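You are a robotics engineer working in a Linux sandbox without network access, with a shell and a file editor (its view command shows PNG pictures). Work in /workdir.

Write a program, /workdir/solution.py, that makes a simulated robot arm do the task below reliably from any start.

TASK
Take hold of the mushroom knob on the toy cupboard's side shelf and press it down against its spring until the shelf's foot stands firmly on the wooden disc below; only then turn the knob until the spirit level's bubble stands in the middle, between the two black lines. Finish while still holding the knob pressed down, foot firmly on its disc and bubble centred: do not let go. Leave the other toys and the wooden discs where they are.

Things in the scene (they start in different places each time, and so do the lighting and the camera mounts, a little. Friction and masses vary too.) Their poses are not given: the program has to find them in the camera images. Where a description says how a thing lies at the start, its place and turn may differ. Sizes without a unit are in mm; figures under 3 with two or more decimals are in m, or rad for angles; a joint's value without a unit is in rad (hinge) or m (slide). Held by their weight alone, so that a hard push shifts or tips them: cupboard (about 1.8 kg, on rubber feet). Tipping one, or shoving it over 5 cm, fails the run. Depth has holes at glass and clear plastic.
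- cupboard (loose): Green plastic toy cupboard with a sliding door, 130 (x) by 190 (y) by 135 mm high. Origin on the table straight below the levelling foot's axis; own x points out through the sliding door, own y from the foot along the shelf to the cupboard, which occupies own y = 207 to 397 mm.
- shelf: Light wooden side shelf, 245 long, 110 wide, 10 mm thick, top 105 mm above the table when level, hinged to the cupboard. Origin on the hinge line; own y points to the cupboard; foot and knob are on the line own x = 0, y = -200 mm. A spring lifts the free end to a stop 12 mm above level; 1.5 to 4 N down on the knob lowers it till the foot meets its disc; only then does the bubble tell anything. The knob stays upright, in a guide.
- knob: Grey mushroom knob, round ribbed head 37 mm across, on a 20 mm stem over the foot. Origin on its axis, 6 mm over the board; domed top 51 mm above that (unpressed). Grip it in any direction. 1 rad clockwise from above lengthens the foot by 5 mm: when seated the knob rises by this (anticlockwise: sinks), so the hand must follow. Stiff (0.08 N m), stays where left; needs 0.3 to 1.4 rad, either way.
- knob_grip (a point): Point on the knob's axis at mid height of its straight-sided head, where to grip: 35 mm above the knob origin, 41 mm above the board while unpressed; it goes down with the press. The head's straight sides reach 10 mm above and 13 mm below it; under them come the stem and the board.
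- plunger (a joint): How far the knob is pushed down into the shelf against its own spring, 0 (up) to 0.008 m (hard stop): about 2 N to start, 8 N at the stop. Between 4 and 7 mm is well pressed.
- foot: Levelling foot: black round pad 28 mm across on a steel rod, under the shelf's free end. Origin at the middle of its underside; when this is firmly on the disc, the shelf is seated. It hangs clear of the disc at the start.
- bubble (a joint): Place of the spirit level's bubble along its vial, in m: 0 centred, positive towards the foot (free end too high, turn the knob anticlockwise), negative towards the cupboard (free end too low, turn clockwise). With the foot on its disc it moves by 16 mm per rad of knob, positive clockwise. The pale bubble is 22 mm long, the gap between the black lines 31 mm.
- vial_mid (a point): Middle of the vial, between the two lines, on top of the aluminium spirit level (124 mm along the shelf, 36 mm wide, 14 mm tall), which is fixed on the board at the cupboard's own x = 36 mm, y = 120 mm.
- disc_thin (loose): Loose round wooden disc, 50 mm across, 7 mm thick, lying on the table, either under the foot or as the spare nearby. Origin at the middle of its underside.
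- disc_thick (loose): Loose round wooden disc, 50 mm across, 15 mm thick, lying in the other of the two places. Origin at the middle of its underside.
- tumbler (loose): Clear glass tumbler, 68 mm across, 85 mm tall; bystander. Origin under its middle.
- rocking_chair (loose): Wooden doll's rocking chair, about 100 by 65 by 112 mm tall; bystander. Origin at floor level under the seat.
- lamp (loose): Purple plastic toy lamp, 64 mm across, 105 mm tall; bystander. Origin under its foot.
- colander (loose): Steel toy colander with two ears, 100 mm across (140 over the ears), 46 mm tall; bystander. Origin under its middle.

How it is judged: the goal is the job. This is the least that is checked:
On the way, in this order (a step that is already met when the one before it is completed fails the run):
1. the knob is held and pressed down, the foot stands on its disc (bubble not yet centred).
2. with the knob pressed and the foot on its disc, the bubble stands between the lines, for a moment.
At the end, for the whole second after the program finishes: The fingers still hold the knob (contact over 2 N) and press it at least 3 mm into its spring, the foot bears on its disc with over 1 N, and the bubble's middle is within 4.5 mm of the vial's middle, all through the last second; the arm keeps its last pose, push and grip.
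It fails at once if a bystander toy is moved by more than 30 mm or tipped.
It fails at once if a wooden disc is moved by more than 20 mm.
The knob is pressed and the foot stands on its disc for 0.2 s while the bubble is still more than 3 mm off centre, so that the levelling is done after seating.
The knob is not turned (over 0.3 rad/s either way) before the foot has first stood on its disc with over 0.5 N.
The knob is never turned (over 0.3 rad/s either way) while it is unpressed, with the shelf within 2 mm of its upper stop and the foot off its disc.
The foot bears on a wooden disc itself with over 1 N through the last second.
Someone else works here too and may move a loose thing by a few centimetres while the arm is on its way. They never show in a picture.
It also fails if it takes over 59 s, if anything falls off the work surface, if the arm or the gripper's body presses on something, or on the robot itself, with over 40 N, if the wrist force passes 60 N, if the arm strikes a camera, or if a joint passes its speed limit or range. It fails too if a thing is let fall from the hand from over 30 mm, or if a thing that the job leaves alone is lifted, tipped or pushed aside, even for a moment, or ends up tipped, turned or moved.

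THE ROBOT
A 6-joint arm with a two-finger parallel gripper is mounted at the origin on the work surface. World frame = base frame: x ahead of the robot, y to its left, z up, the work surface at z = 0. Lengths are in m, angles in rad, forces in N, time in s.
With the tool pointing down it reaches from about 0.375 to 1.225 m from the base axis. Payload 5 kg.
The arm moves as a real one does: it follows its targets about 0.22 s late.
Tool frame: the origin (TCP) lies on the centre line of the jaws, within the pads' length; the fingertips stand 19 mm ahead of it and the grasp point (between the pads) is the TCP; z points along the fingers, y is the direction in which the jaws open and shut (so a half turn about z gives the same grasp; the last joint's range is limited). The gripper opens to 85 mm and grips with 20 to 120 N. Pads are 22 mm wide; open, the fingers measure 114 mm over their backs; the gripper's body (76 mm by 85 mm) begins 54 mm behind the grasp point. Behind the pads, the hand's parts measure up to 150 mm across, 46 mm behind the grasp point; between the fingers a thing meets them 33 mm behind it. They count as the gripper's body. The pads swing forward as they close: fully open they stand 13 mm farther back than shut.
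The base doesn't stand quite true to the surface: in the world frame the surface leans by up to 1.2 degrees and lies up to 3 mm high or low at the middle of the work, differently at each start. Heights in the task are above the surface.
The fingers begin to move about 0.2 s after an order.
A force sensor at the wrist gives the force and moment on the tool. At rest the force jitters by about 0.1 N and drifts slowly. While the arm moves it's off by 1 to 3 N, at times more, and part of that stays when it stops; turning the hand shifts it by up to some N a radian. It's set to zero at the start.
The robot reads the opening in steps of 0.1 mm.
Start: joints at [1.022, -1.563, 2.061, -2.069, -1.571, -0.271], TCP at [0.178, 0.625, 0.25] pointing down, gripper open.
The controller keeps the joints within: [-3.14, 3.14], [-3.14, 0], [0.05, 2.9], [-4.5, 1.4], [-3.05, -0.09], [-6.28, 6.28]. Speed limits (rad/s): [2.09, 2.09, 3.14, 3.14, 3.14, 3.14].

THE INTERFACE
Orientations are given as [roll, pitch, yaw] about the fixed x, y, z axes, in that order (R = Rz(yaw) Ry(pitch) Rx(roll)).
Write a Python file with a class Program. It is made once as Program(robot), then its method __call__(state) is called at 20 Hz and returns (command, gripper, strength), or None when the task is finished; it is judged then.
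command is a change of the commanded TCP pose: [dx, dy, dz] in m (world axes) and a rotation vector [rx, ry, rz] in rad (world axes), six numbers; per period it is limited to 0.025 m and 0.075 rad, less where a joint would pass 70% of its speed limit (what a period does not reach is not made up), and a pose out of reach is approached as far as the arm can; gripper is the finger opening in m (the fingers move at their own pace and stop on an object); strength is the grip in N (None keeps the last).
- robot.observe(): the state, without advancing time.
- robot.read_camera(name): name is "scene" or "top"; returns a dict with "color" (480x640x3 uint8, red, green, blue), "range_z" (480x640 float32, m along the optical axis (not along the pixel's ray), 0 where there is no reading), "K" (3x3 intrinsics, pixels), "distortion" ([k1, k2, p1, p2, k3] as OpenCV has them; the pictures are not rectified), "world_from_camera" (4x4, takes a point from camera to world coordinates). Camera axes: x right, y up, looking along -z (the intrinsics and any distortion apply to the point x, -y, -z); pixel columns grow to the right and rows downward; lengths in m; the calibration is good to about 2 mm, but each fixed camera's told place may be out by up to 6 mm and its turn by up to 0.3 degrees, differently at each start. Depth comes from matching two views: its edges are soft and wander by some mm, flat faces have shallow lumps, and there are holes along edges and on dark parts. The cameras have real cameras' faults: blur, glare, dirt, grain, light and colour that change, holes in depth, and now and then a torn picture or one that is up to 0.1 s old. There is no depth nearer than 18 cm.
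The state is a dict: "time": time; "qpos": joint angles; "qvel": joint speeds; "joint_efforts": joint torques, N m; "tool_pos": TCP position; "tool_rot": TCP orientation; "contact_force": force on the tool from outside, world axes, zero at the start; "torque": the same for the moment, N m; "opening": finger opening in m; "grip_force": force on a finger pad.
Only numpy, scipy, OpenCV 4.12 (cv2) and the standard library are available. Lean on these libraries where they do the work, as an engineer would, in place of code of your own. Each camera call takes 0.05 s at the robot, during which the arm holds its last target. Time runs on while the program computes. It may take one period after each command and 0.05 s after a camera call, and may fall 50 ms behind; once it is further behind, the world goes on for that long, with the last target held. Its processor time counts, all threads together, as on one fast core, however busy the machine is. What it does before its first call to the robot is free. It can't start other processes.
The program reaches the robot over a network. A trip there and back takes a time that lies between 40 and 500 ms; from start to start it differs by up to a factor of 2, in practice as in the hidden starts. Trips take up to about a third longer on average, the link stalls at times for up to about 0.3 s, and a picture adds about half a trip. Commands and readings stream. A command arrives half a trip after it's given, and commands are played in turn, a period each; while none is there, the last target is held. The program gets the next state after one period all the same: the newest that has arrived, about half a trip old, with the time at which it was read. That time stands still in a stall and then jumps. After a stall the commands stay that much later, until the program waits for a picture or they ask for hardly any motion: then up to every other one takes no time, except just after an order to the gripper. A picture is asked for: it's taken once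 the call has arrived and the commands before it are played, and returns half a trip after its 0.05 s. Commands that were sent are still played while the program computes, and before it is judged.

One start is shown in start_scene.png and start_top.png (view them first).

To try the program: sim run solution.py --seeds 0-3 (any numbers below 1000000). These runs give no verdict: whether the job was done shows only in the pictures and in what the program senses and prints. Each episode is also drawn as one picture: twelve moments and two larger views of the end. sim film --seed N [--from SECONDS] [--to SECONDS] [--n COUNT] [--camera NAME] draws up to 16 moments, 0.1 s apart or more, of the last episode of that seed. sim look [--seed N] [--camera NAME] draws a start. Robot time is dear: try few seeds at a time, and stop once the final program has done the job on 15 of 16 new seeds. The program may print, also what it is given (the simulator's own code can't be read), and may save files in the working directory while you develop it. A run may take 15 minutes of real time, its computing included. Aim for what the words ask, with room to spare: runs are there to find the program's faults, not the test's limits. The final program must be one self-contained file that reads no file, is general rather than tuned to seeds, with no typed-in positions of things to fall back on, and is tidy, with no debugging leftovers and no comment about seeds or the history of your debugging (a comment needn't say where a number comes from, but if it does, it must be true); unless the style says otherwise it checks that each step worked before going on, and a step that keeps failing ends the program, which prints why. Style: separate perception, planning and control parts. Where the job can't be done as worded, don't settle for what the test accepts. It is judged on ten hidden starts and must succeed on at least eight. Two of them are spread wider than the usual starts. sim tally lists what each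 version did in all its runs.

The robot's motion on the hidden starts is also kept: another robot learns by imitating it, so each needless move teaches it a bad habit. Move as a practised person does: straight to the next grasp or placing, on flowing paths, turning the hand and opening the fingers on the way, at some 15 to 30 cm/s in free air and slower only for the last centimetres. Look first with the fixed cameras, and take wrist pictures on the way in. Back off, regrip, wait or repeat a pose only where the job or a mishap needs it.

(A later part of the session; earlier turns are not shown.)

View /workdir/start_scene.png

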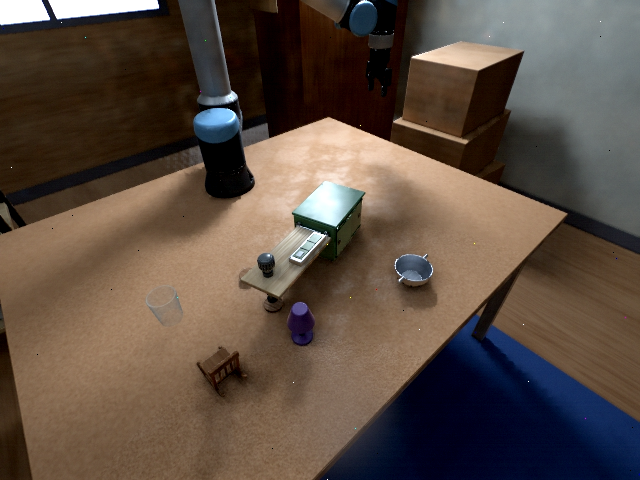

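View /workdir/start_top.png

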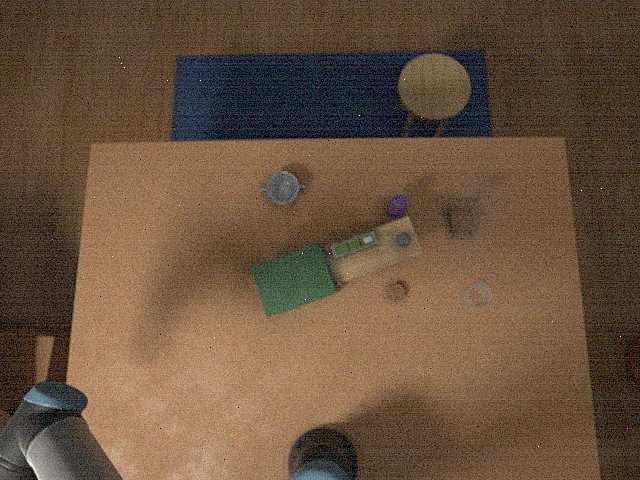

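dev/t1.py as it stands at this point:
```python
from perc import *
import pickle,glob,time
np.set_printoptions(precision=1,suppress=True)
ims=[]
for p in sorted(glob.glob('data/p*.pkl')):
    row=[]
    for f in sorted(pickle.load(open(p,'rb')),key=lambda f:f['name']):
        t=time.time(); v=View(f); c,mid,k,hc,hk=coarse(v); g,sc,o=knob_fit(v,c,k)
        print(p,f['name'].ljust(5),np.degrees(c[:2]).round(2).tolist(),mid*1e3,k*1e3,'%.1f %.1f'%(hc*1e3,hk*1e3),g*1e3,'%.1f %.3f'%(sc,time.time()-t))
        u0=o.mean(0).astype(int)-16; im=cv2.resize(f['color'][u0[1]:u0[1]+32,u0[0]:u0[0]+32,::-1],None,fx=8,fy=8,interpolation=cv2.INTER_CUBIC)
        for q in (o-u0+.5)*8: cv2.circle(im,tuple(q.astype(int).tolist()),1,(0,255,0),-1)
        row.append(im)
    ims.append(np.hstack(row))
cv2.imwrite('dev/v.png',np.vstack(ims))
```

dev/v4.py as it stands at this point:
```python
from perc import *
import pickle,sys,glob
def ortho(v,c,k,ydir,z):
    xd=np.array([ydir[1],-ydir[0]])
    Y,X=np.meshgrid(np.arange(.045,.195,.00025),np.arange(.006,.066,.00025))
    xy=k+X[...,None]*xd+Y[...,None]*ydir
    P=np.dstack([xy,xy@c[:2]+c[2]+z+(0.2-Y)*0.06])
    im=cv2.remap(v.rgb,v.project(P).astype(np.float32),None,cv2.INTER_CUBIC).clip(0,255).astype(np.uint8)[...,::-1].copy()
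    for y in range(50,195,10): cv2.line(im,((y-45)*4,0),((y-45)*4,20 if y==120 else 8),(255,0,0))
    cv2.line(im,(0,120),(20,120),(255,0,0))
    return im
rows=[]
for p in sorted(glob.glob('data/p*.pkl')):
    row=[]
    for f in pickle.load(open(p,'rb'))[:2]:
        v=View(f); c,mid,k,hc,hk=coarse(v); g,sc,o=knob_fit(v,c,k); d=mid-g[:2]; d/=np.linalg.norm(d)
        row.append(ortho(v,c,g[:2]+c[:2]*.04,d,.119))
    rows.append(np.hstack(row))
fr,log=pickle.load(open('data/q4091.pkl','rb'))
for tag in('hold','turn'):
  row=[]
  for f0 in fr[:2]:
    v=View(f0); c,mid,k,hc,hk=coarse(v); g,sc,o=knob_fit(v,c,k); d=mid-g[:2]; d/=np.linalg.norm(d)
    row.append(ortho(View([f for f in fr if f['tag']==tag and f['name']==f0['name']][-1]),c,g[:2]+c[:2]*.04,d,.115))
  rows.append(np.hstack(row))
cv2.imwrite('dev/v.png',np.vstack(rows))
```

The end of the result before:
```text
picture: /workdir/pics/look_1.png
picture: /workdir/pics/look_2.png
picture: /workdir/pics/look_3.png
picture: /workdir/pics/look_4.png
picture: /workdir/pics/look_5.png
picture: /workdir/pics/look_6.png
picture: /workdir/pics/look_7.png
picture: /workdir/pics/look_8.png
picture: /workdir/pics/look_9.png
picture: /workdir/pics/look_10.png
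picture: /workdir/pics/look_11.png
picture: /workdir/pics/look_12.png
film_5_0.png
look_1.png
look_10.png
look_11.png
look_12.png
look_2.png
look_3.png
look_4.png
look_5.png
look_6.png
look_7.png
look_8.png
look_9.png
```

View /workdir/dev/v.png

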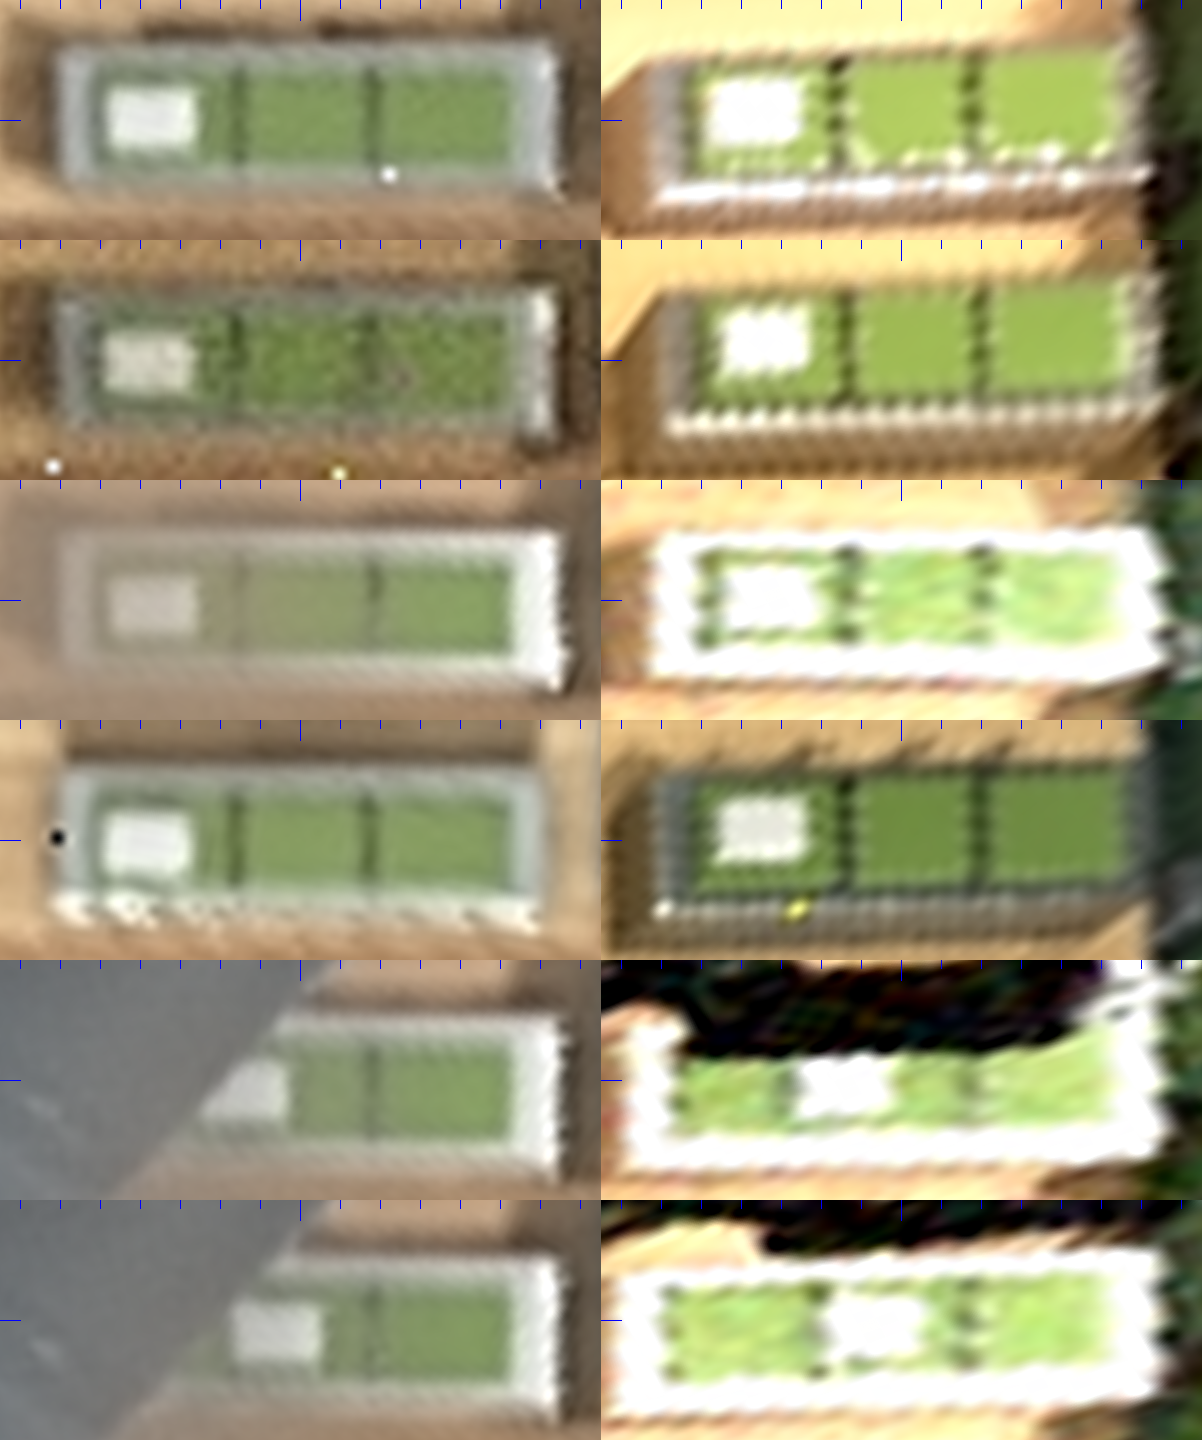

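```bash
cd /workdir; python3 -c "
import cv2,numpy as np
I=[cv2.imread('pics/look_%d.png'%i) for i in range(1,13)]; print(I[0].shape)
I=[cv2.resize(i[120:400,120:500],None,fx=1.25,fy=1.25) for i in I]
cv2.imwrite('dev/v.png',np.vstack([np.hstack(I[i:i+4]) for i in (0,4,8)]))"
```

View /workdir/dev/v.png

```text
(480, 640, 3)
```

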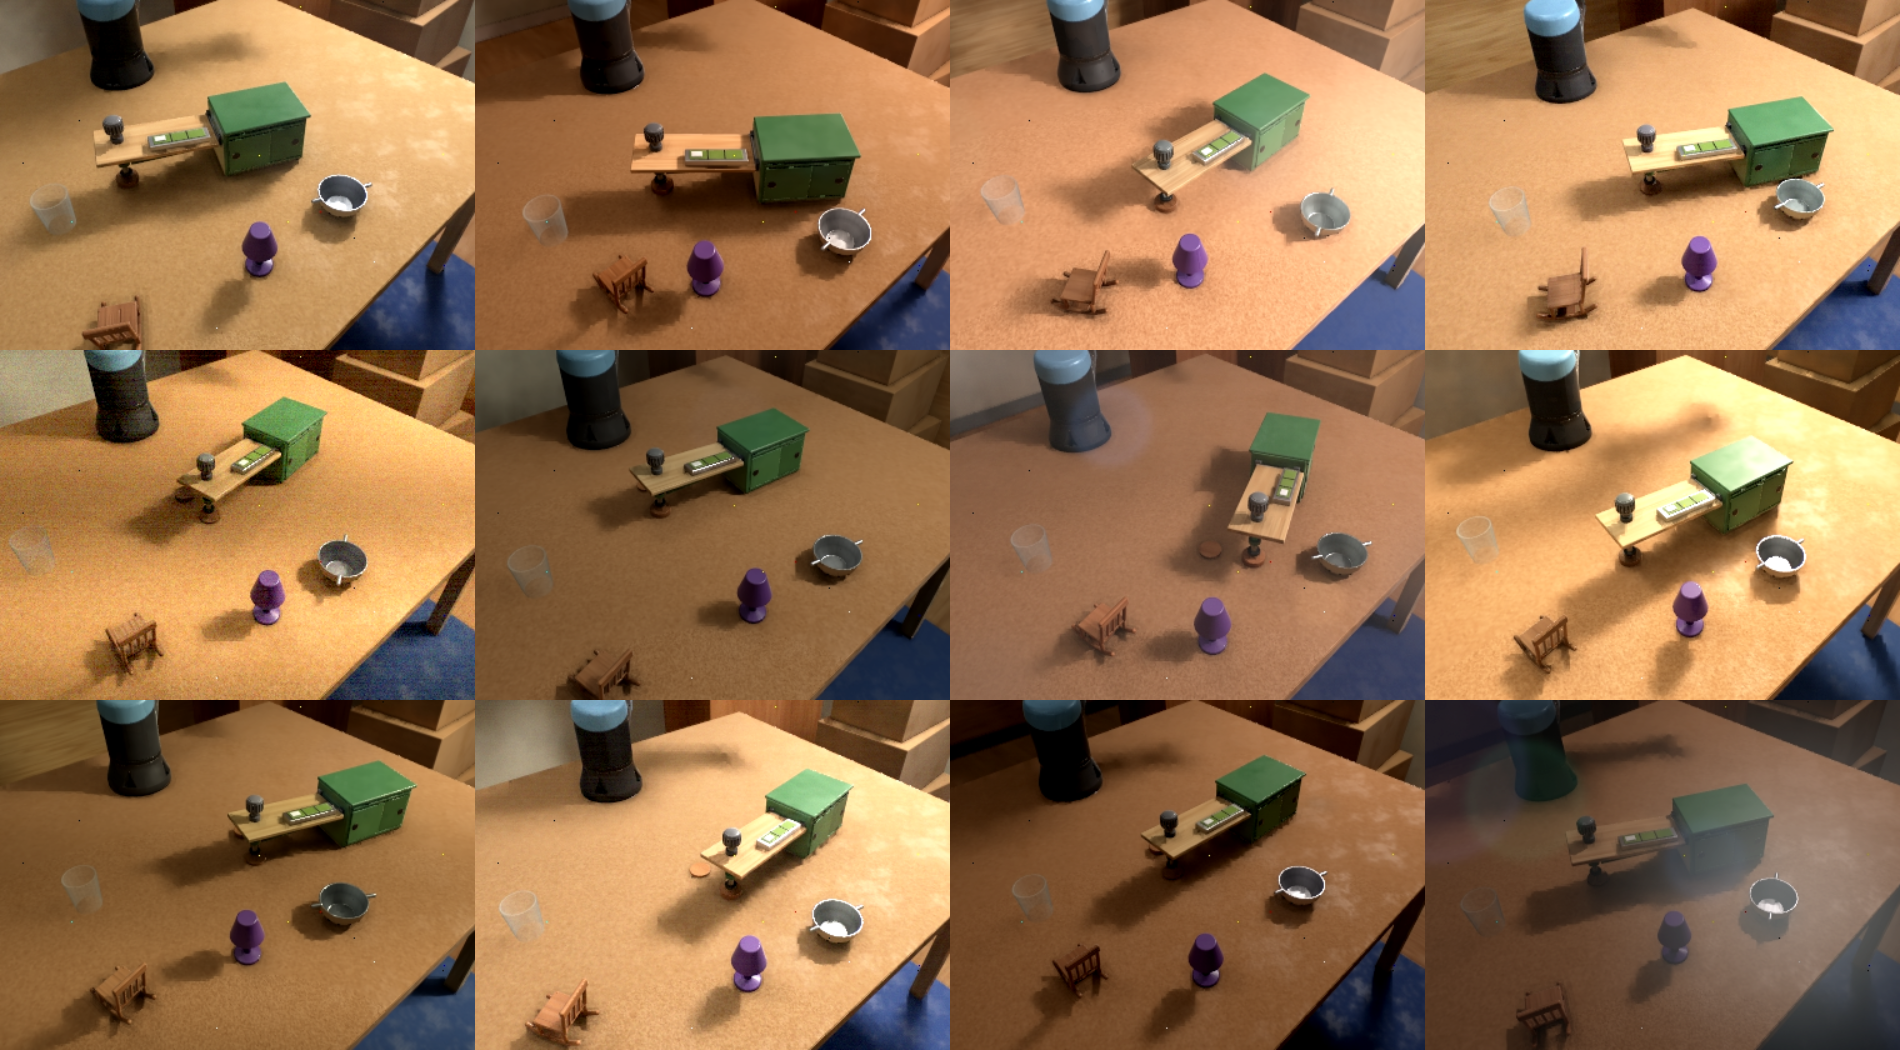

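```bash
cd /workdir; cat > solution.py <<'E'
"""Seat the toy cupboard's side shelf on its disc and level it with the knob.

Both fixed cameras find the knob. The hand comes down with its jaws along the scene
camera's line of sight: that keeps the spirit level in view, the camera centres the hand
across the jaws, and touch centres it along them. The knob is then pressed by force and
turned, the hand following the screw, until the camera shows the bubble centred.
"""
from dataclasses import dataclass

import cv2
import numpy as np
from scipy.ndimage import gaussian_filter1d
from scipy.spatial.transform import Rotation

cv2.setNumThreads(1)

PERIOD = 0.05

# The toy, in the cupboard's own frame (m, rad, N).
CUPBOARD_TOP = 0.135
BOARD_TOP = 0.105
HINGE_Y = 0.200
SHELF_LIFT = 0.012              # height of the released shelf above level, at the knob
GRIP_HEIGHT = BOARD_TOP + SHELF_LIFT + 0.041
KNOB_RADIUS = 0.0185
VIAL_X, VIAL_Y, LEVEL_HEIGHT = 0.036, 0.120, 0.014
SCREW_PITCH = 0.005             # knob rise per rad clockwise
BUBBLE_PER_RAD = 0.016
SPRING_PRELOAD, SPRING_RATE = 2.0, 750.0

# The spirit level's face, in mm: half lengths and the place of the lines.
VIAL_HALF_LENGTH, VIAL_HALF_WIDTH, BUBBLE_HALF_LENGTH, LINE_PLACE = 52, 13, 11, 16.5

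# The hand.
BODY_RADIUS = 0.0375
PAD_HALF_WIDTH = 0.011
SENSOR_LEVER = 0.29             # from the wrist sensor to the TCP


class Failure(Exception):
    """A step did not work; the text says why."""


def unit(v):
    return v / np.linalg.norm(v)


def grid(*axes):
    """All combinations of the given values, one per row."""
    return np.stack(np.meshgrid(*axes, indexing="ij"), -1).reshape(-1, len(axes))


def span(reach, step):
    return np.arange(-reach, reach + step / 2, step)


# ---------------------------------------------------------------------------- perception

class View:
    """One colour and depth picture with its camera model."""

    def __init__(self, frame):
        self.rgb = frame["color"].astype(np.float32)
        self.depth = frame["range_z"]
        self.K = np.asarray(frame["K"], float)
        self.distortion = np.asarray(frame["distortion"], float)
        pose = np.asarray(frame["world_from_camera"], float)
        self.axes = pose[:3, :3] * [1, -1, -1]
        self.eye = pose[:3, 3]

    def range_of(self, points):
        return (points - self.eye) @ self.axes[:, 2]

    def project(self, points):
        """Pixels of world points (much cheaper than cv2.projectPoints, which adds Jacobians)."""
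        p = (points - self.eye) @ self.axes
        x, y = p[..., 0] / p[..., 2], p[..., 1] / p[..., 2]
        k1, k2, p1, p2, k3 = self.distortion
        r2 = x * x + y * y
        radial = 1 + r2 * (k1 + r2 * (k2 + r2 * k3))
        u = x * radial + 2 * p1 * x * y + p2 * (r2 + 2 * x * x)
        v = y * radial + 2 * p2 * x * y + p1 * (r2 + 2 * y * y)
        return np.stack([self.K[0, 0] * u + self.K[0, 2], self.K[1, 1] * v + self.K[1, 2]], -1)

    def rays(self, pixels):
        pixels = np.asarray(pixels, float).reshape(-1, 1, 2)
        xy = cv2.undistortPoints(pixels, self.K, self.distortion)[:, 0]
        return np.c_[xy, np.ones(len(xy))] @ self.axes.T

    def cloud(self, step=3):
        """Depth points low over the work surface in front of the robot."""
        v, u = (step * i for i in np.nonzero(self.depth[::step, ::step] > 0))
        p = self.eye + self.rays(np.c_[u, v]) * self.depth[v, u][:, None]
        return p[(p[:, 0] > 0.15) & (p[:, 0] < 1.0) & (abs(p[:, 1]) < 0.6) & (abs(p[:, 2] - 0.08) < 0.12)]


def sample(image, pixels, mode=cv2.INTER_LINEAR):
    return cv2.remap(image, pixels.astype(np.float32), None, mode)


@dataclass
class Cupboard:
    """The cupboard's pose as one camera sees it. table holds a, b, c of z = a x + b y + c."""
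    table: np.ndarray
    xy: np.ndarray
    yaw: float

    @property
    def up(self):
        return unit(np.r_[-self.table[:2], 1.0])

    @property
    def grip(self):
        return self.to_world(np.array([0.0, 0.0, GRIP_HEIGHT]))

    def to_world(self, points):
        x_axis = np.array([np.cos(self.yaw), np.sin(self.yaw)])
        x_axis = unit(np.r_[x_axis, x_axis @ self.table[:2]])
        origin = np.r_[self.xy, self.xy @ self.table[:2] + self.table[2]]
        return origin + points @ np.array([x_axis, np.cross(self.up, x_axis), self.up])


def board_height(y, lift):
    return BOARD_TOP + lift * (1 - y / HINGE_Y)


def fit_table(points):
    design = np.c_[points[:, :2], np.ones(len(points))]
    plane = np.zeros(3)
    for tolerance in (0.03, 0.012, 0.007, 0.005):
        near = abs(points[:, 2] - design @ plane) < tolerance
        if near.sum() < 200:
            raise Failure("the table is not in the depth picture")
        plane = np.linalg.lstsq(design[near], points[near, 2], rcond=None)[0]
    return plane


def guess_cupboard(view):
    """Rough pose from the largest raised patch, whose higher end is the cupboard."""
    points = view.cloud()
    table = fit_table(points[::3])
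    height = points[:, 2] - points[:, :2] @ table[:2] - table[2]
    raised = (height > 0.097) & (height < 0.145)
    xy, height = points[raised, :2], height[raised]
    if len(xy) < 100:
        raise Failure("nothing as tall as the cupboard is in view")
    cells = ((xy - xy.min(0)) / 0.012).astype(int)
    occupied = np.zeros(cells.max(0) + 1, np.uint8)
    occupied[cells[:, 0], cells[:, 1]] = 1
    labels = cv2.connectedComponents(occupied)[1][cells[:, 0], cells[:, 1]]
    largest = labels == np.bincount(labels).argmax()
    xy, high = xy[largest], height[largest] > CUPBOARD_TOP - 0.007
    if min(high.sum(), (~high).sum()) < 20:
        raise Failure("no cupboard with a shelf is in view")
    box, shelf = np.median(xy[high], 0), np.median(xy[~high], 0)
    along = unit(box - shelf)
    return Cupboard(table, box - 0.30 * along, np.arctan2(-along[0], along[1]))


def top_faces():
    """Points on the cupboard's roof, the released board and the knob's dome."""
    roof = grid([-0.06, -0.05, 0.05, 0.06], np.linspace(0.213, 0.391, 8), [CUPBOARD_TOP])
    roof_ends = grid(span(0.04, 0.02), [0.215, 0.381, 0.391], [CUPBOARD_TOP])
    board = np.r_[grid([-0.05, -0.04], np.linspace(-0.04, 0.18, 10)),
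                  grid([0.04, 0.05], np.linspace(-0.04, 0.045, 7)),
                  grid(span(0.03, 0.015), [-0.04, -0.03])]
    board = np.c_[board, board_height(board[:, 1], SHELF_LIFT)]
    dome = grid(span(0.009, 0.006), span(0.009, 0.006), [GRIP_HEIGHT + 0.013])
    return np.r_[roof, roof_ends, board, dome]


TOP_FACES = top_faces()


def fit_cupboard(view, guess):
    """Search round a guess for the pose whose top faces agree best with the depth picture."""
    pose = np.r_[guess.xy, guess.yaw]
    for reach, step, turn, turn_step in ((0.075, 0.015, 0.36, 0.09), (0.015, 0.005, 0.09, 0.03),
                                         (0.004, 0.002, 0.03, 0.01)):
        shifts = grid(span(reach, step), span(reach, step))
        offsets = np.c_[shifts, shifts @ guess.table[:2]][:, None]
        trials = []
        for yaw in pose[2] + span(turn, turn_step):
            points = Cupboard(guess.table, pose[:2], yaw).to_world(TOP_FACES) + offsets
            seen = sample(view.depth, view.project(points), cv2.INTER_NEAREST)
            gap = seen - view.range_of(points)
            # A hidden point tells nothing; seeing through a point speaks against the pose.
            votes = np.exp(-(gap / 0.012) ** 2) - np.clip(gap / 0.03, 0, 1)
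            scores = np.where(seen > 0, votes, 0).mean(1)
            trials.append((scores.max(), *(pose[:2] + shifts[scores.argmax()]), yaw))
        score, *pose = max(trials)
    if score < 0.3:
        raise Failure("the cupboard does not match the depth picture")
    return Cupboard(guess.table, np.array(pose[:2]), pose[2])


def edge_scores(feature, pixels, normals):
    """Mean rise of a feature across each trial outline; the root keeps strong edges from ruling."""
    rise = sample(feature, pixels + normals) - sample(feature, pixels - normals)
    return (np.sign(rise) * np.sqrt(abs(rise))).mean(1)


def fit_knob(view, cupboard):
    """Sharpen the pose by matching the grey head's outline against the wood behind it."""
    angles = np.linspace(0, 2 * np.pi, 48, endpoint=False)
    rings = [np.c_[radius * np.cos(angles), radius * np.sin(angles), np.full(48, GRIP_HEIGHT + z)]
             for radius, z in ((KNOB_RADIUS - 0.001, -0.013), (KNOB_RADIUS - 0.0005, 0.009), (0.010, 0.014))]
    head = view.project(cupboard.to_world(np.vstack(rings)))
    normals = np.c_[np.cos(angles), np.sin(angles)]
    outline = head[(head @ normals.T).argmax(0)]
    warmth = cv2.GaussianBlur(view.rgb[..., 0] - 0.7 * view.rgb[..., 2], (0, 0), 0.7)
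    shift = np.zeros(2)
    for reach, step in ((6, 0.75), (0.8, 0.1)):
        shifts = shift + grid(span(reach, step), span(reach, step))
        scores = edge_scores(warmth, outline + shifts[:, None], normals)
        shift = shifts[scores.argmax()]
    if scores.max() < 1.5:
        raise Failure("the knob's outline is not visible")
    ray = view.rays(view.project(cupboard.grip) + shift)[0]
    grip = view.eye + ray * ((cupboard.grip - view.eye) @ cupboard.up) / (ray @ cupboard.up)
    return Cupboard(cupboard.table, cupboard.xy + (grip - cupboard.grip)[:2], cupboard.yaw)


def locate(view, guess=None):
    return fit_knob(view, fit_cupboard(view, guess or guess_cupboard(view)))


def hand_offset(view, tcp, rotation, opening):
    """How far along its own x axis the black hand, seen edge on, appears from where it is."""
    across, jaws, ahead = rotation.as_matrix().T
    edges = [(tcp - back * ahead, BODY_RADIUS) for back in np.linspace(0.085, 0.125, 12)]
    towards_camera = jaws * np.sign(jaws @ (view.eye - tcp))
    edges += [(tcp + towards_camera * opening / 2 - back * ahead, PAD_HALF_WIDTH)
              for back in np.linspace(-0.008, 0.008, 8)]
    outline = np.array([centre + side * half * across for side in (-1, 1) for centre, half in edges])
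    normals = np.repeat([-1, 1], len(edges))[:, None] * unit(view.project(tcp + 0.01 * across) - view.project(tcp))
    offsets = span(0.014, 0.0002)
    red = cv2.GaussianBlur(view.rgb[..., 0], (0, 0), 0.7)
    scores = edge_scores(red, view.project(outline + offsets[:, None, None] * across), normals)
    if scores.max() < 1.5:
        raise Failure("the hand's outline is not visible")
    return offsets[scores.argmax()]


class BubbleReader:
    """Fits the colour profile along the vial: frame, green liquid, two lines and the bubble."""
    HALF = VIAL_HALF_LENGTH + 5     # mm of profile on either side of the middle
    SLACK = 9                       # mm that the vial may lie from where it is expected

    def __init__(self):
        self.places = span(38, 0.25)
        fine = span(self.HALF, 0.25)
        lines = abs(abs(fine) - LINE_PLACE) <= 1
        designs = []
        for place in self.places:
            bubble = abs(fine - place) <= BUBBLE_HALF_LENGTH
            parts = [bubble, lines & ~bubble, fine < -VIAL_HALF_LENGTH, fine > VIAL_HALF_LENGTH,
                     np.ones_like(fine), fine / self.HALF]
            designs.append(gaussian_filter1d(np.array(parts, float), 6, mode="nearest")[:, ::4].T)
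        self.designs = np.array(designs)
        self.bases = np.linalg.qr(self.designs)[0].transpose(0, 2, 1)

    def profile(self, view, cupboard, lift):
        """Colour along the vial's middle lane, towards the foot, in steps of 0.25 mm."""
        rows = span(VIAL_HALF_WIDTH + 4 + self.SLACK, 1)
        x, y = np.meshgrid(VIAL_X + rows / 1000, VIAL_Y - span(self.HALF + self.SLACK, 0.25) / 1000, indexing="ij")
        face = sample(view.rgb, view.project(cupboard.to_world(np.dstack([x, y, board_height(y, lift) + LEVEL_HEIGHT]))))
        inner = face[:, 100:-100]
        green = (inner[..., 1] - 0.65 * inner[..., 0] - 0.35 * inner[..., 2]).mean(1)
        window = np.where(abs(span(VIAL_HALF_WIDTH + 4, 1)) <= VIAL_HALF_WIDTH, 1.0, -1.0)
        middle = np.correlate(green, window).argmax() + VIAL_HALF_WIDTH + 4
        return face[middle - 4:middle + 5].mean(0)

    def read(self, view, cupboard, lift):
        """The bubble's place in m, positive towards the foot."""
        profile = self.profile(view, cupboard, lift)
        cuts = np.array([profile[start::4][:2 * self.HALF + 1] for start in range(8 * self.SLACK + 1)], float)
        cuts -= cuts.mean(1, keepdims=True)
        total = (cuts ** 2).sum((1, 2))
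        explained = (np.tensordot(self.bases, cuts, (2, 1)) ** 2).sum((1, 3))
        share = explained / (total + 1e-6)
        place, cut = np.unravel_index(share.argmax(), share.shape)
        bubble, lines = np.linalg.lstsq(self.designs[place], cuts[cut], rcond=None)[0][:2]
        if share.max() < 0.75 or bubble[2] < 8 or lines[1] > 0:
            raise Failure("the bubble cannot be made out")
        return self.places[place] / 1000


# ------------------------------------------------------------------------------ planning

HOVER = 0.080                   # height over the grip point from which the knob is still seen
CRUISE_SPEED = 0.28


def grasp_rotation(up, sight, current):
    """Hand along the knob's axis, jaws along the line of sight, by the smaller turn."""
    jaws = unit(sight - up * (sight @ up))
    if jaws @ current.as_matrix()[:, 1] < 0:
        jaws = -jaws
    return Rotation.from_matrix(np.c_[np.cross(jaws, -up), jaws, -up])


def ease(duration):
    """Progress from 0 to 1, one value per period, starting and ending at rest."""
    count = max(int(np.ceil(duration / PERIOD)), 1)
    return (1 - np.cos(np.pi * np.arange(1, count + 1) / count)) / 2


def cruise(length, ramp_up=0.5, ramp_down=0.9):
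    """Distance covered by each period, at cruising speed between two smooth ramps."""
    duration = max(length / CRUISE_SPEED + (ramp_up + ramp_down) / 2, ramp_up + ramp_down)
    t = np.arange(PERIOD / 2, duration, PERIOD)
    speed = (np.sin(np.pi / 2 * np.minimum(t / ramp_up, 1))
             * np.sin(np.pi / 2 * np.minimum((duration - t) / ramp_down, 1))) ** 2
    return length * np.cumsum(speed) / speed.sum()


def bezier(controls, u):
    points = np.asarray(controls)[:, None]
    while len(points) > 1:
        points = points[:-1] * (1 - u[:, None]) + points[1:] * u[:, None]
    return points[0]


def flight_path(start, goal, up):
    """One low arc that bows away from the robot's base and arrives from above."""
    middle = (start + goal) / 2
    radius = (np.linalg.norm(start[:2]) + np.linalg.norm(goal[:2])) / 2
    middle[:2] = unit(middle[:2]) * radius
    above = goal + 0.05 * up
    middle[2] = above[2]
    curve = bezier([start, middle, above, above, goal], np.linspace(0, 1, 300))
    distance = np.r_[0, np.cumsum(np.linalg.norm(np.diff(curve, axis=0), axis=1))]
    covered = cruise(distance[-1])
    return np.stack([np.interp(covered, distance, axis) for axis in curve.T], 1)


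def descent_path(start, goal, up):
    """Down onto the knob, with the sideways correction done in the upper part."""
    above = goal + up * ((start - goal) @ up) * 0.6
    return bezier([start, above, (above + goal) / 2, goal], ease(0.85))


def shelf_lift(bubble):
    """Height of the seated shelf above level, at the knob."""
    return bubble * SCREW_PITCH / BUBBLE_PER_RAD


# ------------------------------------------------------------------------------- control

GRIP_STRENGTH = 40.0
APPROACH_OPENING = 0.064
FEEL_OPENING = 0.052
FEEL_SPEED = 0.010
TOUCH_OPENING = 0.036           # opening at which both pads touch the head
PRESS_DEPTH = 0.0048            # plunger travel aimed for
ARM_STIFFNESS = 12000.0
SIDE_COMPLIANCE = 0.0002        # m/s of giving way per N of side load


class Arm:
    """Motion and force primitives. Those that take time are generators of commands."""

    def __init__(self, state):
        self.history = [state]
        self.fresh = True
        self.target = self.position
        self.target_rotation = self.rotation
        self.opening = state["opening"]
        self.force_zero = self.torque_zero = np.zeros(3)

    def update(self, state):
        self.fresh = state["time"] > self.state["time"]
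        if self.fresh:
            self.history = self.history[-9:] + [state]

    def mean(self, key, count):
        return np.mean([state[key] for state in self.history[-count:]], axis=0)

    @property
    def state(self):
        return self.history[-1]

    @property
    def position(self):
        return np.array(self.state["tool_pos"], float)

    @property
    def rotation(self):
        return Rotation.from_euler("xyz", self.state["tool_rot"])

    @property
    def up(self):
        return -self.target_rotation.as_matrix()[:, 2]

    def tare(self):
        self.force_zero = self.mean("contact_force", 5)
        self.torque_zero = self.mean("torque", 5)

    def push(self, count=3):
        """Force with which the hand presses down."""
        return (self.mean("contact_force", count) - self.force_zero) @ self.up

    def height(self, count=3):
        return self.mean("tool_pos", count) @ self.up

    def side_load(self):
        """Sideways force on the fingers, from the moment, which drifts less than the force."""
        return np.cross(self.up, self.state["torque"] - self.torque_zero) / SENSOR_LEVER

    def holds_knob(self):
        return self.state["grip_force"] > GRIP_STRENGTH / 2 and abs(self.state["opening"] - TOUCH_OPENING) < 0.004

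    def step(self, position, rotation=None):
        rotation = self.target_rotation if rotation is None else rotation
        command = np.r_[position - self.target, (rotation * self.target_rotation.inv()).as_rotvec()]
        self.target, self.target_rotation = position, rotation
        return command, self.opening, GRIP_STRENGTH

    def yielding_step(self, rise=0.0, turn=0.0):
        """Move along and about the knob's axis while giving way to side loads."""
        load = self.side_load()
        size = np.linalg.norm(load)
        give = load * np.clip(size - 0.4, 0, 12) / max(size, 1e-6) * SIDE_COMPLIANCE * PERIOD * self.fresh
        return self.step(self.target + rise * self.up + give,
                         Rotation.from_rotvec(turn * self.up) * self.target_rotation)

    def follow(self, path, rotation, opening):
        """Follow a path, turning the hand and setting the fingers on the way."""
        first_rotation, first_opening = self.target_rotation, self.opening
        turn = (rotation * first_rotation.inv()).as_rotvec()
        progress = np.r_[ease(0.8 * len(path) * PERIOD), np.ones(len(path))]
        for point, done in zip(path, progress):
            self.opening = first_opening + done * (opening - first_opening)
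            yield self.step(point, Rotation.from_rotvec(turn * done) * first_rotation)

    def descend(self, goal):
        """Lower the open fingers round the knob."""
        self.tare()
        for point in descent_path(self.target, goal, self.up):
            if self.push() > 6:
                raise Failure("a finger met something on the way down")
            yield self.step(point)
        for done in ease(0.45):
            self.opening = APPROACH_OPENING + done * (FEEL_OPENING - APPROACH_OPENING)
            yield self.step(goal)

    def grip(self):
        """Close slowly; when one pad touches, shift so that the other meets the knob in place."""
        jaws = self.target_rotation.as_matrix()[:, 1]
        shift = 0.0
        self.tare()
        while self.opening > TOUCH_OPENING - 0.006:
            load = self.side_load() @ jaws
            if abs(load) > 0.6:
                shift = np.sign(load) * max(self.state["opening"] - TOUCH_OPENING, 0) / 2
                break
            if self.state["opening"] > TOUCH_OPENING + 0.012 and self.state["grip_force"] == 0:
                self.tare()
            self.opening -= FEEL_SPEED * PERIOD
            yield self.step(self.target)
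        start, first_opening = self.target, self.opening
        for done in ease(0.2 + abs(shift) / 0.02):
            self.opening = first_opening + done ** 2 * min(TOUCH_OPENING - first_opening, 0)
            yield self.step(start + jaws * shift * done)
        self.opening = TOUCH_OPENING - 0.012
        for _ in range(30):
            if self.holds_knob():
                return
            yield self.step(self.target)
        raise Failure("the fingers did not close on the knob")

    def press(self, force, max_travel):
        """Press until the knob pushes back with the given force.

        The target leads the hand only by what the knob's spring would take up if the foot
        were already seated, so the lagging arm does not run into the hard stop.
        """
        floor = self.target @ self.up - max_travel
        speed, steady = 0.0, 0
        for _ in range(160):
            missing = force - self.push()
            goal = self.height() - missing / SPRING_RATE - force / ARM_STIFFNESS
            speed = np.clip((goal - self.target @ self.up) / 0.12, max(speed - 0.004, -0.02), 0.004)
            steady = steady + self.fresh if abs(missing) < 0.5 else 0
            if steady >= 3:
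                return
            if not self.holds_knob():
                raise Failure("the knob slipped from the fingers")
            if self.target @ self.up < floor:
                raise Failure("the foot did not meet its disc")
            yield self.yielding_step(speed * PERIOD)
        raise Failure("the pressing force did not settle")

    def screw(self, angle, extra_rise):
        """Turn the knob anticlockwise by an angle, sinking with its thread, and come to rest."""
        for share in np.diff(ease(0.5 + abs(angle) / 0.6), prepend=0):
            if not self.holds_knob():
                raise Failure("the knob slipped from the fingers")
            relief = np.clip(self.push() - 10, 0, 10) * 0.0003 * PERIOD
            yield self.yielding_step(share * (extra_rise - SCREW_PITCH * angle) + relief, share * angle)
        for count in range(30):
            if count >= 6 and (self.rotation * self.target_rotation.inv()).magnitude() < 0.01:
                return
            yield self.yielding_step()


# ---------------------------------------------------------------------------------- task

class Program:
    def __init__(self, robot):
        self.robot = robot
        self.bubble_reader = BubbleReader()
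        self.arm = None
        self.steps = self.run()

    def __call__(self, state):
        if self.arm is None:
            self.arm = Arm(state)
        self.arm.update(state)
        try:
            return next(self.steps, None)
        except Failure as failure:
            print(f"Stopped: {failure}.")
            return None

    def look(self, camera, interpret, tries=4):
        """Interpret a picture, taking another if it is no good."""
        for left in reversed(range(tries)):
            view = View(self.robot.read_camera(camera))
            self.arm.update(self.robot.observe())
            try:
                return interpret(view)
            except Failure:
                if not left:
                    raise

    def run(self):
        self.survey()
        yield from self.take_knob()
        released = self.arm.height(1)
        yield from self.arm.press(SPRING_PRELOAD + SPRING_RATE * PRESS_DEPTH, max_travel=0.032)
        yield from self.level(released)

    def survey(self):
        """Find the cupboard with both cameras; their mean halves the errors of their mounts."""
        from_top = self.look("top", locate)
        self.cupboard, self.eye = self.look("scene", lambda view: (locate(view), view.eye))
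        self.up = unit(from_top.up + self.cupboard.up)
        self.correction = (from_top.grip - self.cupboard.grip) / 2
        if np.linalg.norm(self.correction) > 0.012:
            self.correction = np.zeros(3)

    def aim(self, view):
        """The cupboard and the camera's sideways error, from a picture with the hand in it."""
        arm = self.arm
        return locate(view, self.cupboard), hand_offset(view, arm.position, arm.rotation, arm.state["opening"])

    def approach(self):
        """Go over the knob and look again, following it if it has been moved. Returns the grip point."""
        arm = self.arm
        for _ in range(4):
            expected = self.cupboard.grip
            rotation = grasp_rotation(self.up, self.eye - expected, arm.target_rotation)
            hover = expected + self.correction + HOVER * self.up
            distance = np.linalg.norm(hover - arm.target)
            if distance > 0.15:
                path = flight_path(arm.target, hover, self.up)
            else:
                path = bezier([arm.target, hover], ease(0.4 + distance / 0.15))
            yield from arm.follow(np.r_[path, [hover] * 2], rotation, APPROACH_OPENING)
            self.cupboard, offset = self.look("scene", self.aim)
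            if np.linalg.norm(self.cupboard.grip - expected) < 0.006:
                across = rotation.as_matrix()[:, 0]
                return self.cupboard.grip + self.correction - across * (offset + self.correction @ across)
        raise Failure("the knob is never where it was last seen")

    def take_knob(self, tries=3):
        arm = self.arm
        for left in reversed(range(tries)):
            grip = yield from self.approach()
            try:
                yield from arm.descend(grip)
                yield from arm.grip()
                return
            except Failure as failure:
                print(f"Missed the knob: {failure}.")
                arm.opening = APPROACH_OPENING
                path = bezier([arm.target, grip + HOVER * self.up], np.r_[np.zeros(6), ease(0.8)])
                yield from arm.follow(path, arm.target_rotation, APPROACH_OPENING)
                if not left:
                    raise

    def level(self, released):
        """Turn the pressed knob until the bubble is seen in the middle."""
        arm = self.arm
        for turns in range(5):
            travel = released - arm.height()
            lift = SHELF_LIFT + PRESS_DEPTH - travel
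            bubble = self.look("scene", lambda view: self.bubble_reader.read(view, self.cupboard, lift))
            depth = travel - SHELF_LIFT + shelf_lift(bubble)
            print(f"Bubble {1000 * bubble:+.1f} mm, knob pressed {1000 * depth:.1f} mm with {arm.push():.1f} N.")
            if turns and abs(bubble) < 0.0016:
                return
            yield from arm.screw(bubble / BUBBLE_PER_RAD, 0.0)
        raise Failure("the bubble does not come to the middle")
E
cat > dev/t2.py <<'E'
import sys; sys.path.insert(0,'.')
from solution import *
import pickle,glob,time
np.set_printoptions(precision=1,suppress=True)
B=BubbleReader()
for p in sorted(glob.glob('data/p*.pkl')):
    for f in sorted(pickle.load(open(p,'rb')),key=lambda f:f['name']):
        t=time.process_time(); v=View(f); g=guess_cupboard(v); c=fit_cupboard(v,g); k=fit_knob(v,c); t1=time.process_time()
        try: b=B.read(v,k,.012)*1e3
        except Failure: b=None
        print(p,f['name'].ljust(5),g.grip*1e3,c.grip*1e3,k.grip*1e3,np.degrees([g.yaw,c.yaw]),b,'%.3f %.3f'%(t1-t,time.process_time()-t1))
fr,log=pickle.load(open('data/q4091.pkl','rb'))
k={f['name']:locate(View(f)) for f in fr[:2]}
print(k['scene'].grip*1e3,locate(View(fr[2]),k['scene']).grip*1e3)
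for f in fr[7:]:
    try: print(f['name'],f['tag'],B.read(View(f),k[f['name']],.003)*1e3)
    except Failure as e: print(f['name'],f['tag'],e)
E
OMP_NUM_THREADS=1 python3 dev/t2.py
```

```text
data/p0_897.pkl scene [ 551.3 -184.3  152.2] [ 529.3 -176.3  151.7] [ 518.4 -172.8  151.5] [19.1 15.6] 36.75 0.080 0.057
data/p0_897.pkl scene [ 556.5 -187.4  152.3] [ 529.5 -175.4  151.8] [ 518.6 -172.7  151.5] [20.  17.1] 36.75 0.035 0.013
data/p0_897.pkl scene [ 553.9 -186.   152.3] [ 530.9 -176.   151.9] [ 518.3 -172.8  151.6] [20.2 16.2] 37.0 0.035 0.013
data/p0_897.pkl top   [ 527.9 -177.6  157.2] [ 522.9 -174.6  157.1] [ 521.9 -178.2  157.1] [16.9 15.7] 38.0 0.034 0.012
data/p0_897.pkl top   [ 525.9 -178.2  157.3] [ 521.9 -173.2  157.2] [ 522.  -178.2  157.2] [16.5 15.4] 38.0 0.036 0.012
data/p0_897.pkl top   [ 529.2 -173.8  157.4] [ 522.2 -175.8  157.3] [ 522.  -178.5  157.3] [17.3 16.2] 38.0 0.037 0.012
data/p1_893.pkl scene [ 532.6 -124.5  155.5] [ 497.6 -114.5  155.5] [ 487.7 -111.5  155.6] [8.5 1.6] 36.25 0.035 0.025
data/p1_893.pkl scene [ 530.6 -120.8  155.4] [ 496.6 -115.8  155.4] [ 487.2 -111.5  155.5] [8.1 1.8] 36.25 0.034 0.014
data/p1_893.pkl scene [ 530.  -122.5  155.5] [ 498.  -115.5  155.5] [ 487.3 -111.6  155.5] [8.1 2.3] 36.5 0.030 0.011
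data/p1_893.pkl top   [ 502.3 -112.8  165. ] [ 499.3 -112.8  165. ] [ 494.7 -113.1  165. ] [3.9 2.8] 38.0 0.034 0.009
data/p1_893.pkl top   [ 502.1 -116.   165.1] [ 497.1 -118.   165.1] [ 494.4 -113.1  165.1] [3.8 2.1] 38.0 0.025 0.009
data/p1_893.pkl top   [ 502.3 -114.   165.2] [ 495.3 -112.   165.2] [ 494.4 -113.2  165.1] [3.9 1.6] 38.0 0.024 0.008
data/p2_890.pkl scene [648.7 -14.9 166.1] [619.7  -6.9 166.4] [615.2  -5.6 166.4] [29.1 24.5] 34.25 0.034 0.013
data/p2_890.pkl scene [643.6 -19.1 166.1] [622.6  -9.1 166.3] [613.7  -3.8 166.5] [27.8 24.9] 34.5 0.029 0.009
data/p2_890.pkl scene [645.8 -17.2 166.1] [620.8 -10.2 166.3] [613.3  -4.4 166.5] [28.6 23.4] 34.75 0.024 0.009
data/p2_890.pkl top   [631.8  -0.5 160.6] [619.8  -4.5 160.5] [622.9  -4.8 160.5] [26.8 24. ] 37.25 0.025 0.010
data/p2_890.pkl top   [632.3  -0.7 160.4] [622.3  -1.7 160.4] [622.8  -4.8 160.3] [27.  24.1] 37.25 0.029 0.009
data/p2_890.pkl top   [632.8  -1.1 160.4] [622.8  -1.1 160.4] [622.8  -5.  160.4] [27.1 24.8] 37.0 0.025 0.008
data/p3_895.pkl scene [ 625.  -139.1  155.2] [ 590.  -132.1  155.7] [ 583.8 -129.2  155.9] [13.2  8.1] 37.5 0.033 0.009
data/p3_895.pkl scene [ 628.2 -141.6  155.1] [ 589.2 -133.6  155.8] [ 583.8 -129.5  155.9] [14.   8.2] 37.25 0.024 0.009
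data/p3_895.pkl scene [ 625.6 -144.   155.2] [ 594.6 -132.   155.7] [ 583.7 -129.4  155.9] [13.  9.] 37.5 0.032 0.009
data/p3_895.pkl top   [ 589.2 -122.7  161.8] [ 581.2 -120.7  161.9] [ 578.8 -120.1  162. ] [10.1  8.9] 38.0 0.026 0.008
data/p3_895.pkl top   [ 588.6 -122.7  161.8] [ 580.6 -116.7  162. ] [ 578.6 -120.3  162. ] [9.8 9.2] 38.0 0.025 0.009
data/p3_895.pkl top   [ 588.3 -123.1  161.7] [ 581.3 -120.1  161.9] [ 578.8 -120.6  161.9] [9.8 9.2] 38.0 0.026 0.009
[613.2  -3.7 166.5] [614.   -4.  166.4]
scene close 31.75
top close the bubble cannot be made out
scene hold 10.5
top hold 13.0
scene turn 3.0
scene turn 2.25
scene turn 5.5
scene turn 2.0
top turn 6.0
```

```bash
cd /workdir; sed -i 's/for reach, step in ((6, 0.75), (0.8, 0.1))/for reach, step in ((8.25, 0.75), (0.8, 0.1))/' solution.py
cat > dev/wrap.py <<'E'

import pickle as _pk
PROBE=False
class _Rob:
    def __init__(s,r,o): s.r=r; s.o=o
    def observe(s): return s.r.observe()
    def read_camera(s,n):
        f=s.r.read_camera(n); s.o.fr.append(dict(f,name=n,tag=s.o.tag,st=s.r.observe())); return f
_P=Program
class Program(_P):
    def __init__(s,robot):
        s.fr=[]; s.log=[]; s.tag='start'
        _P.__init__(s,_Rob(robot,s))
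    def aim(s,view):
        c,o=_P.aim(s,view); print('aim t=%.1f moved'%s.arm.state['time'],((c.grip-s.cupboard.grip)*1e3).round(1),'hand off %.1f'%(o*1e3),'corr',(s.correction*1e3).round(1),'yaw %.0f'%np.degrees(c.yaw),c.grip.round(3)); return c,o
    def run(s):
        yield from _P.run(s)
        print('DONE t=%.1f'%s.arm.state['time'])
        if PROBE:
            s.tag='end'
            for n in ('top','scene','scene'): s.robot.read_camera(n)
            a=s.arm; z0=a.height(); f=a.push(); zl=z0
            while a.push(1)<9.5:
                zl=a.height(1); fl=a.push(2)
                yield a.yielding_step(-.00005)
            print('stop %.2f mm lower, force before %.1f'%((z0-zl)*1e3,fl))
    def __call__(s,st):
        c=_P.__call__(s,st)
        g=s.steps
        while getattr(g,'gi_yieldfrom',None) is not None: g=g.gi_yieldfrom
        s.tag=g.__name__
        s.log.append(dict(st,cmd=s.arm.target.copy(),op=s.arm.opening,tag=s.tag,side=s.arm.side_load(),push=s.arm.push(1)))
        if c is None:
            nm='/workdir/data/r%d.pkl'%int(s.fr[0]['world_from_camera'][0,3]*1e5)
            for t in ('grip','press','screw'):
                L=[l for l in s.log if l['tag']==t]
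                if L: print(t,'%.1fs side max %.1f push %.1f..%.1f xy moved %.1f'%(L[-1]['time']-L[0]['time'],max(np.linalg.norm(l['side']) for l in L),min(l['push'] for l in L),max(l['push'] for l in L),1e3*np.linalg.norm(np.cross(L[-1]['tool_pos']-L[0]['tool_pos'],s.up))),end=' | ')
            print(len(s.fr),'pics',nm[14:]); _pk.dump((s.fr,s.log),open(nm,'wb'))
        return c
E
cat solution.py dev/wrap.py | sed 's/^PROBE=False/PROBE=True/' > dev/w.py; for s in 0 16 21 11; do sim run dev/w.py --seeds $s; done
```

```text
seed 0: ran (15.32 s, 0.05 s of it while the program computed)
  peaks (forces smoothed over 0.04 s; joint_speed as a share of its limit): {'wrist_N': 13.29, 'joint_speed': 0.25}
  printed:
    aim t=4.3 moved [-1.   1.2  0. ] hand off -1.4 corr [ 3.9  0.4 -2.9] yaw 25 [ 0.614 -0.004  0.166]
    Bubble +12.5 mm, knob pressed 3.7 mm with 5.6 N.
    Bubble +0.8 mm, knob pressed 4.2 mm with 5.4 N.
    DONE t=12.0
    stop 0.88 mm lower, force before 8.9
    grip 2.2s side max 5.9 push -0.2..1.7 xy moved 1.2 | press 1.6s side max 1.1 push 1.5..5.6 xy moved 0.2 | screw 2.3s side max 1.5 push 4.5..6.7 xy moved 0.2 | 8 pics r40916.pkl
seed 0 drawn, picture: /workdir/pics/film_6_0.png
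1 run
seed 16: ran (14.12 s, 0.12 s of it while the program computed)
  peaks (forces smoothed over 0.04 s; joint_speed as a share of its limit): {'wrist_N': 5.61, 'joint_speed': 0.23}
  printed:
    aim t=4.3 moved [-0.4  0.2  0. ] hand off 5.0 corr [-3.5 -3.4  1.5] yaw 29 [0.716 0.023 0.159]
    Bubble +17.2 mm, knob pressed 5.0 mm with 5.5 N.
    Stopped: the bubble cannot be made out.
    grip 2.0s side max 0.9 push -0.2..1.2 xy moved 0.1 | press 1.5s side max 0.9 push 1.2..5.6 xy moved 0.2 | screw 2.7s side max 2.3 push 3.9..6.7 xy moved 0.5 | 8 pics r40601.pkl
seed 16 drawn, picture: /workdir/pics/film_7_16.png
1 run
seed 21: ran (16.13 s, 0.05 s of it while the program computed)
  peaks (forces smoothed over 0.04 s; joint_speed as a share of its limit): {'wrist_N': 14.06, 'joint_speed': 0.32}
  printed:
    aim t=4.3 moved [ 0.2 -0.3 -0. ] hand off 1.2 corr [7.5 0.9 1.9] yaw -26 [ 0.443 -0.128  0.161]
    Bubble -7.8 mm, knob pressed 5.2 mm with 5.4 N.
    Bubble +3.5 mm, knob pressed 6.8 mm with 5.3 N.
    Bubble -0.8 mm, knob pressed 6.3 mm with 5.5 N.
    DONE t=13.0
    stop 0.80 mm lower, force before 8.5
    grip 1.6s side max 2.8 push -0.5..1.6 xy moved 4.5 | press 2.4s side max 2.0 push 1.4..5.4 xy moved 0.5 | screw 3.1s side max 2.5 push 4.9..6.3 xy moved 0.7 | 9 pics r44541.pkl
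seed 21 drawn, picture: /workdir/pics/film_8_21.png
1 run
seed 11: ran (14.73 s)
  peaks (forces smoothed over 0.04 s; joint_speed as a share of its limit): {'wrist_N': 14.71, 'joint_speed': 0.3}
  printed:
    aim t=4.4 moved [0.1 0.  0. ] hand off -6.8 corr [-0.9  1.5  1.8] yaw -34 [ 0.482 -0.14   0.155]
    Bubble +10.2 mm, knob pressed 5.2 mm with 5.6 N.
    Bubble -1.0 mm, knob pressed 5.2 mm with 5.7 N.
    DONE t=11.7
    stop 0.56 mm lower, force before 8.8
    grip 1.8s side max 2.1 push -0.5..1.3 xy moved 4.2 | press 1.8s side max 2.8 push 1.6..5.6 xy moved 0.3 | screw 2.1s side max 3.0 push 5.2..6.4 xy moved 0.6 | 8 pics r38831.pkl
seed 11 drawn, picture: /workdir/pics/film_9_11.png
1 run
```

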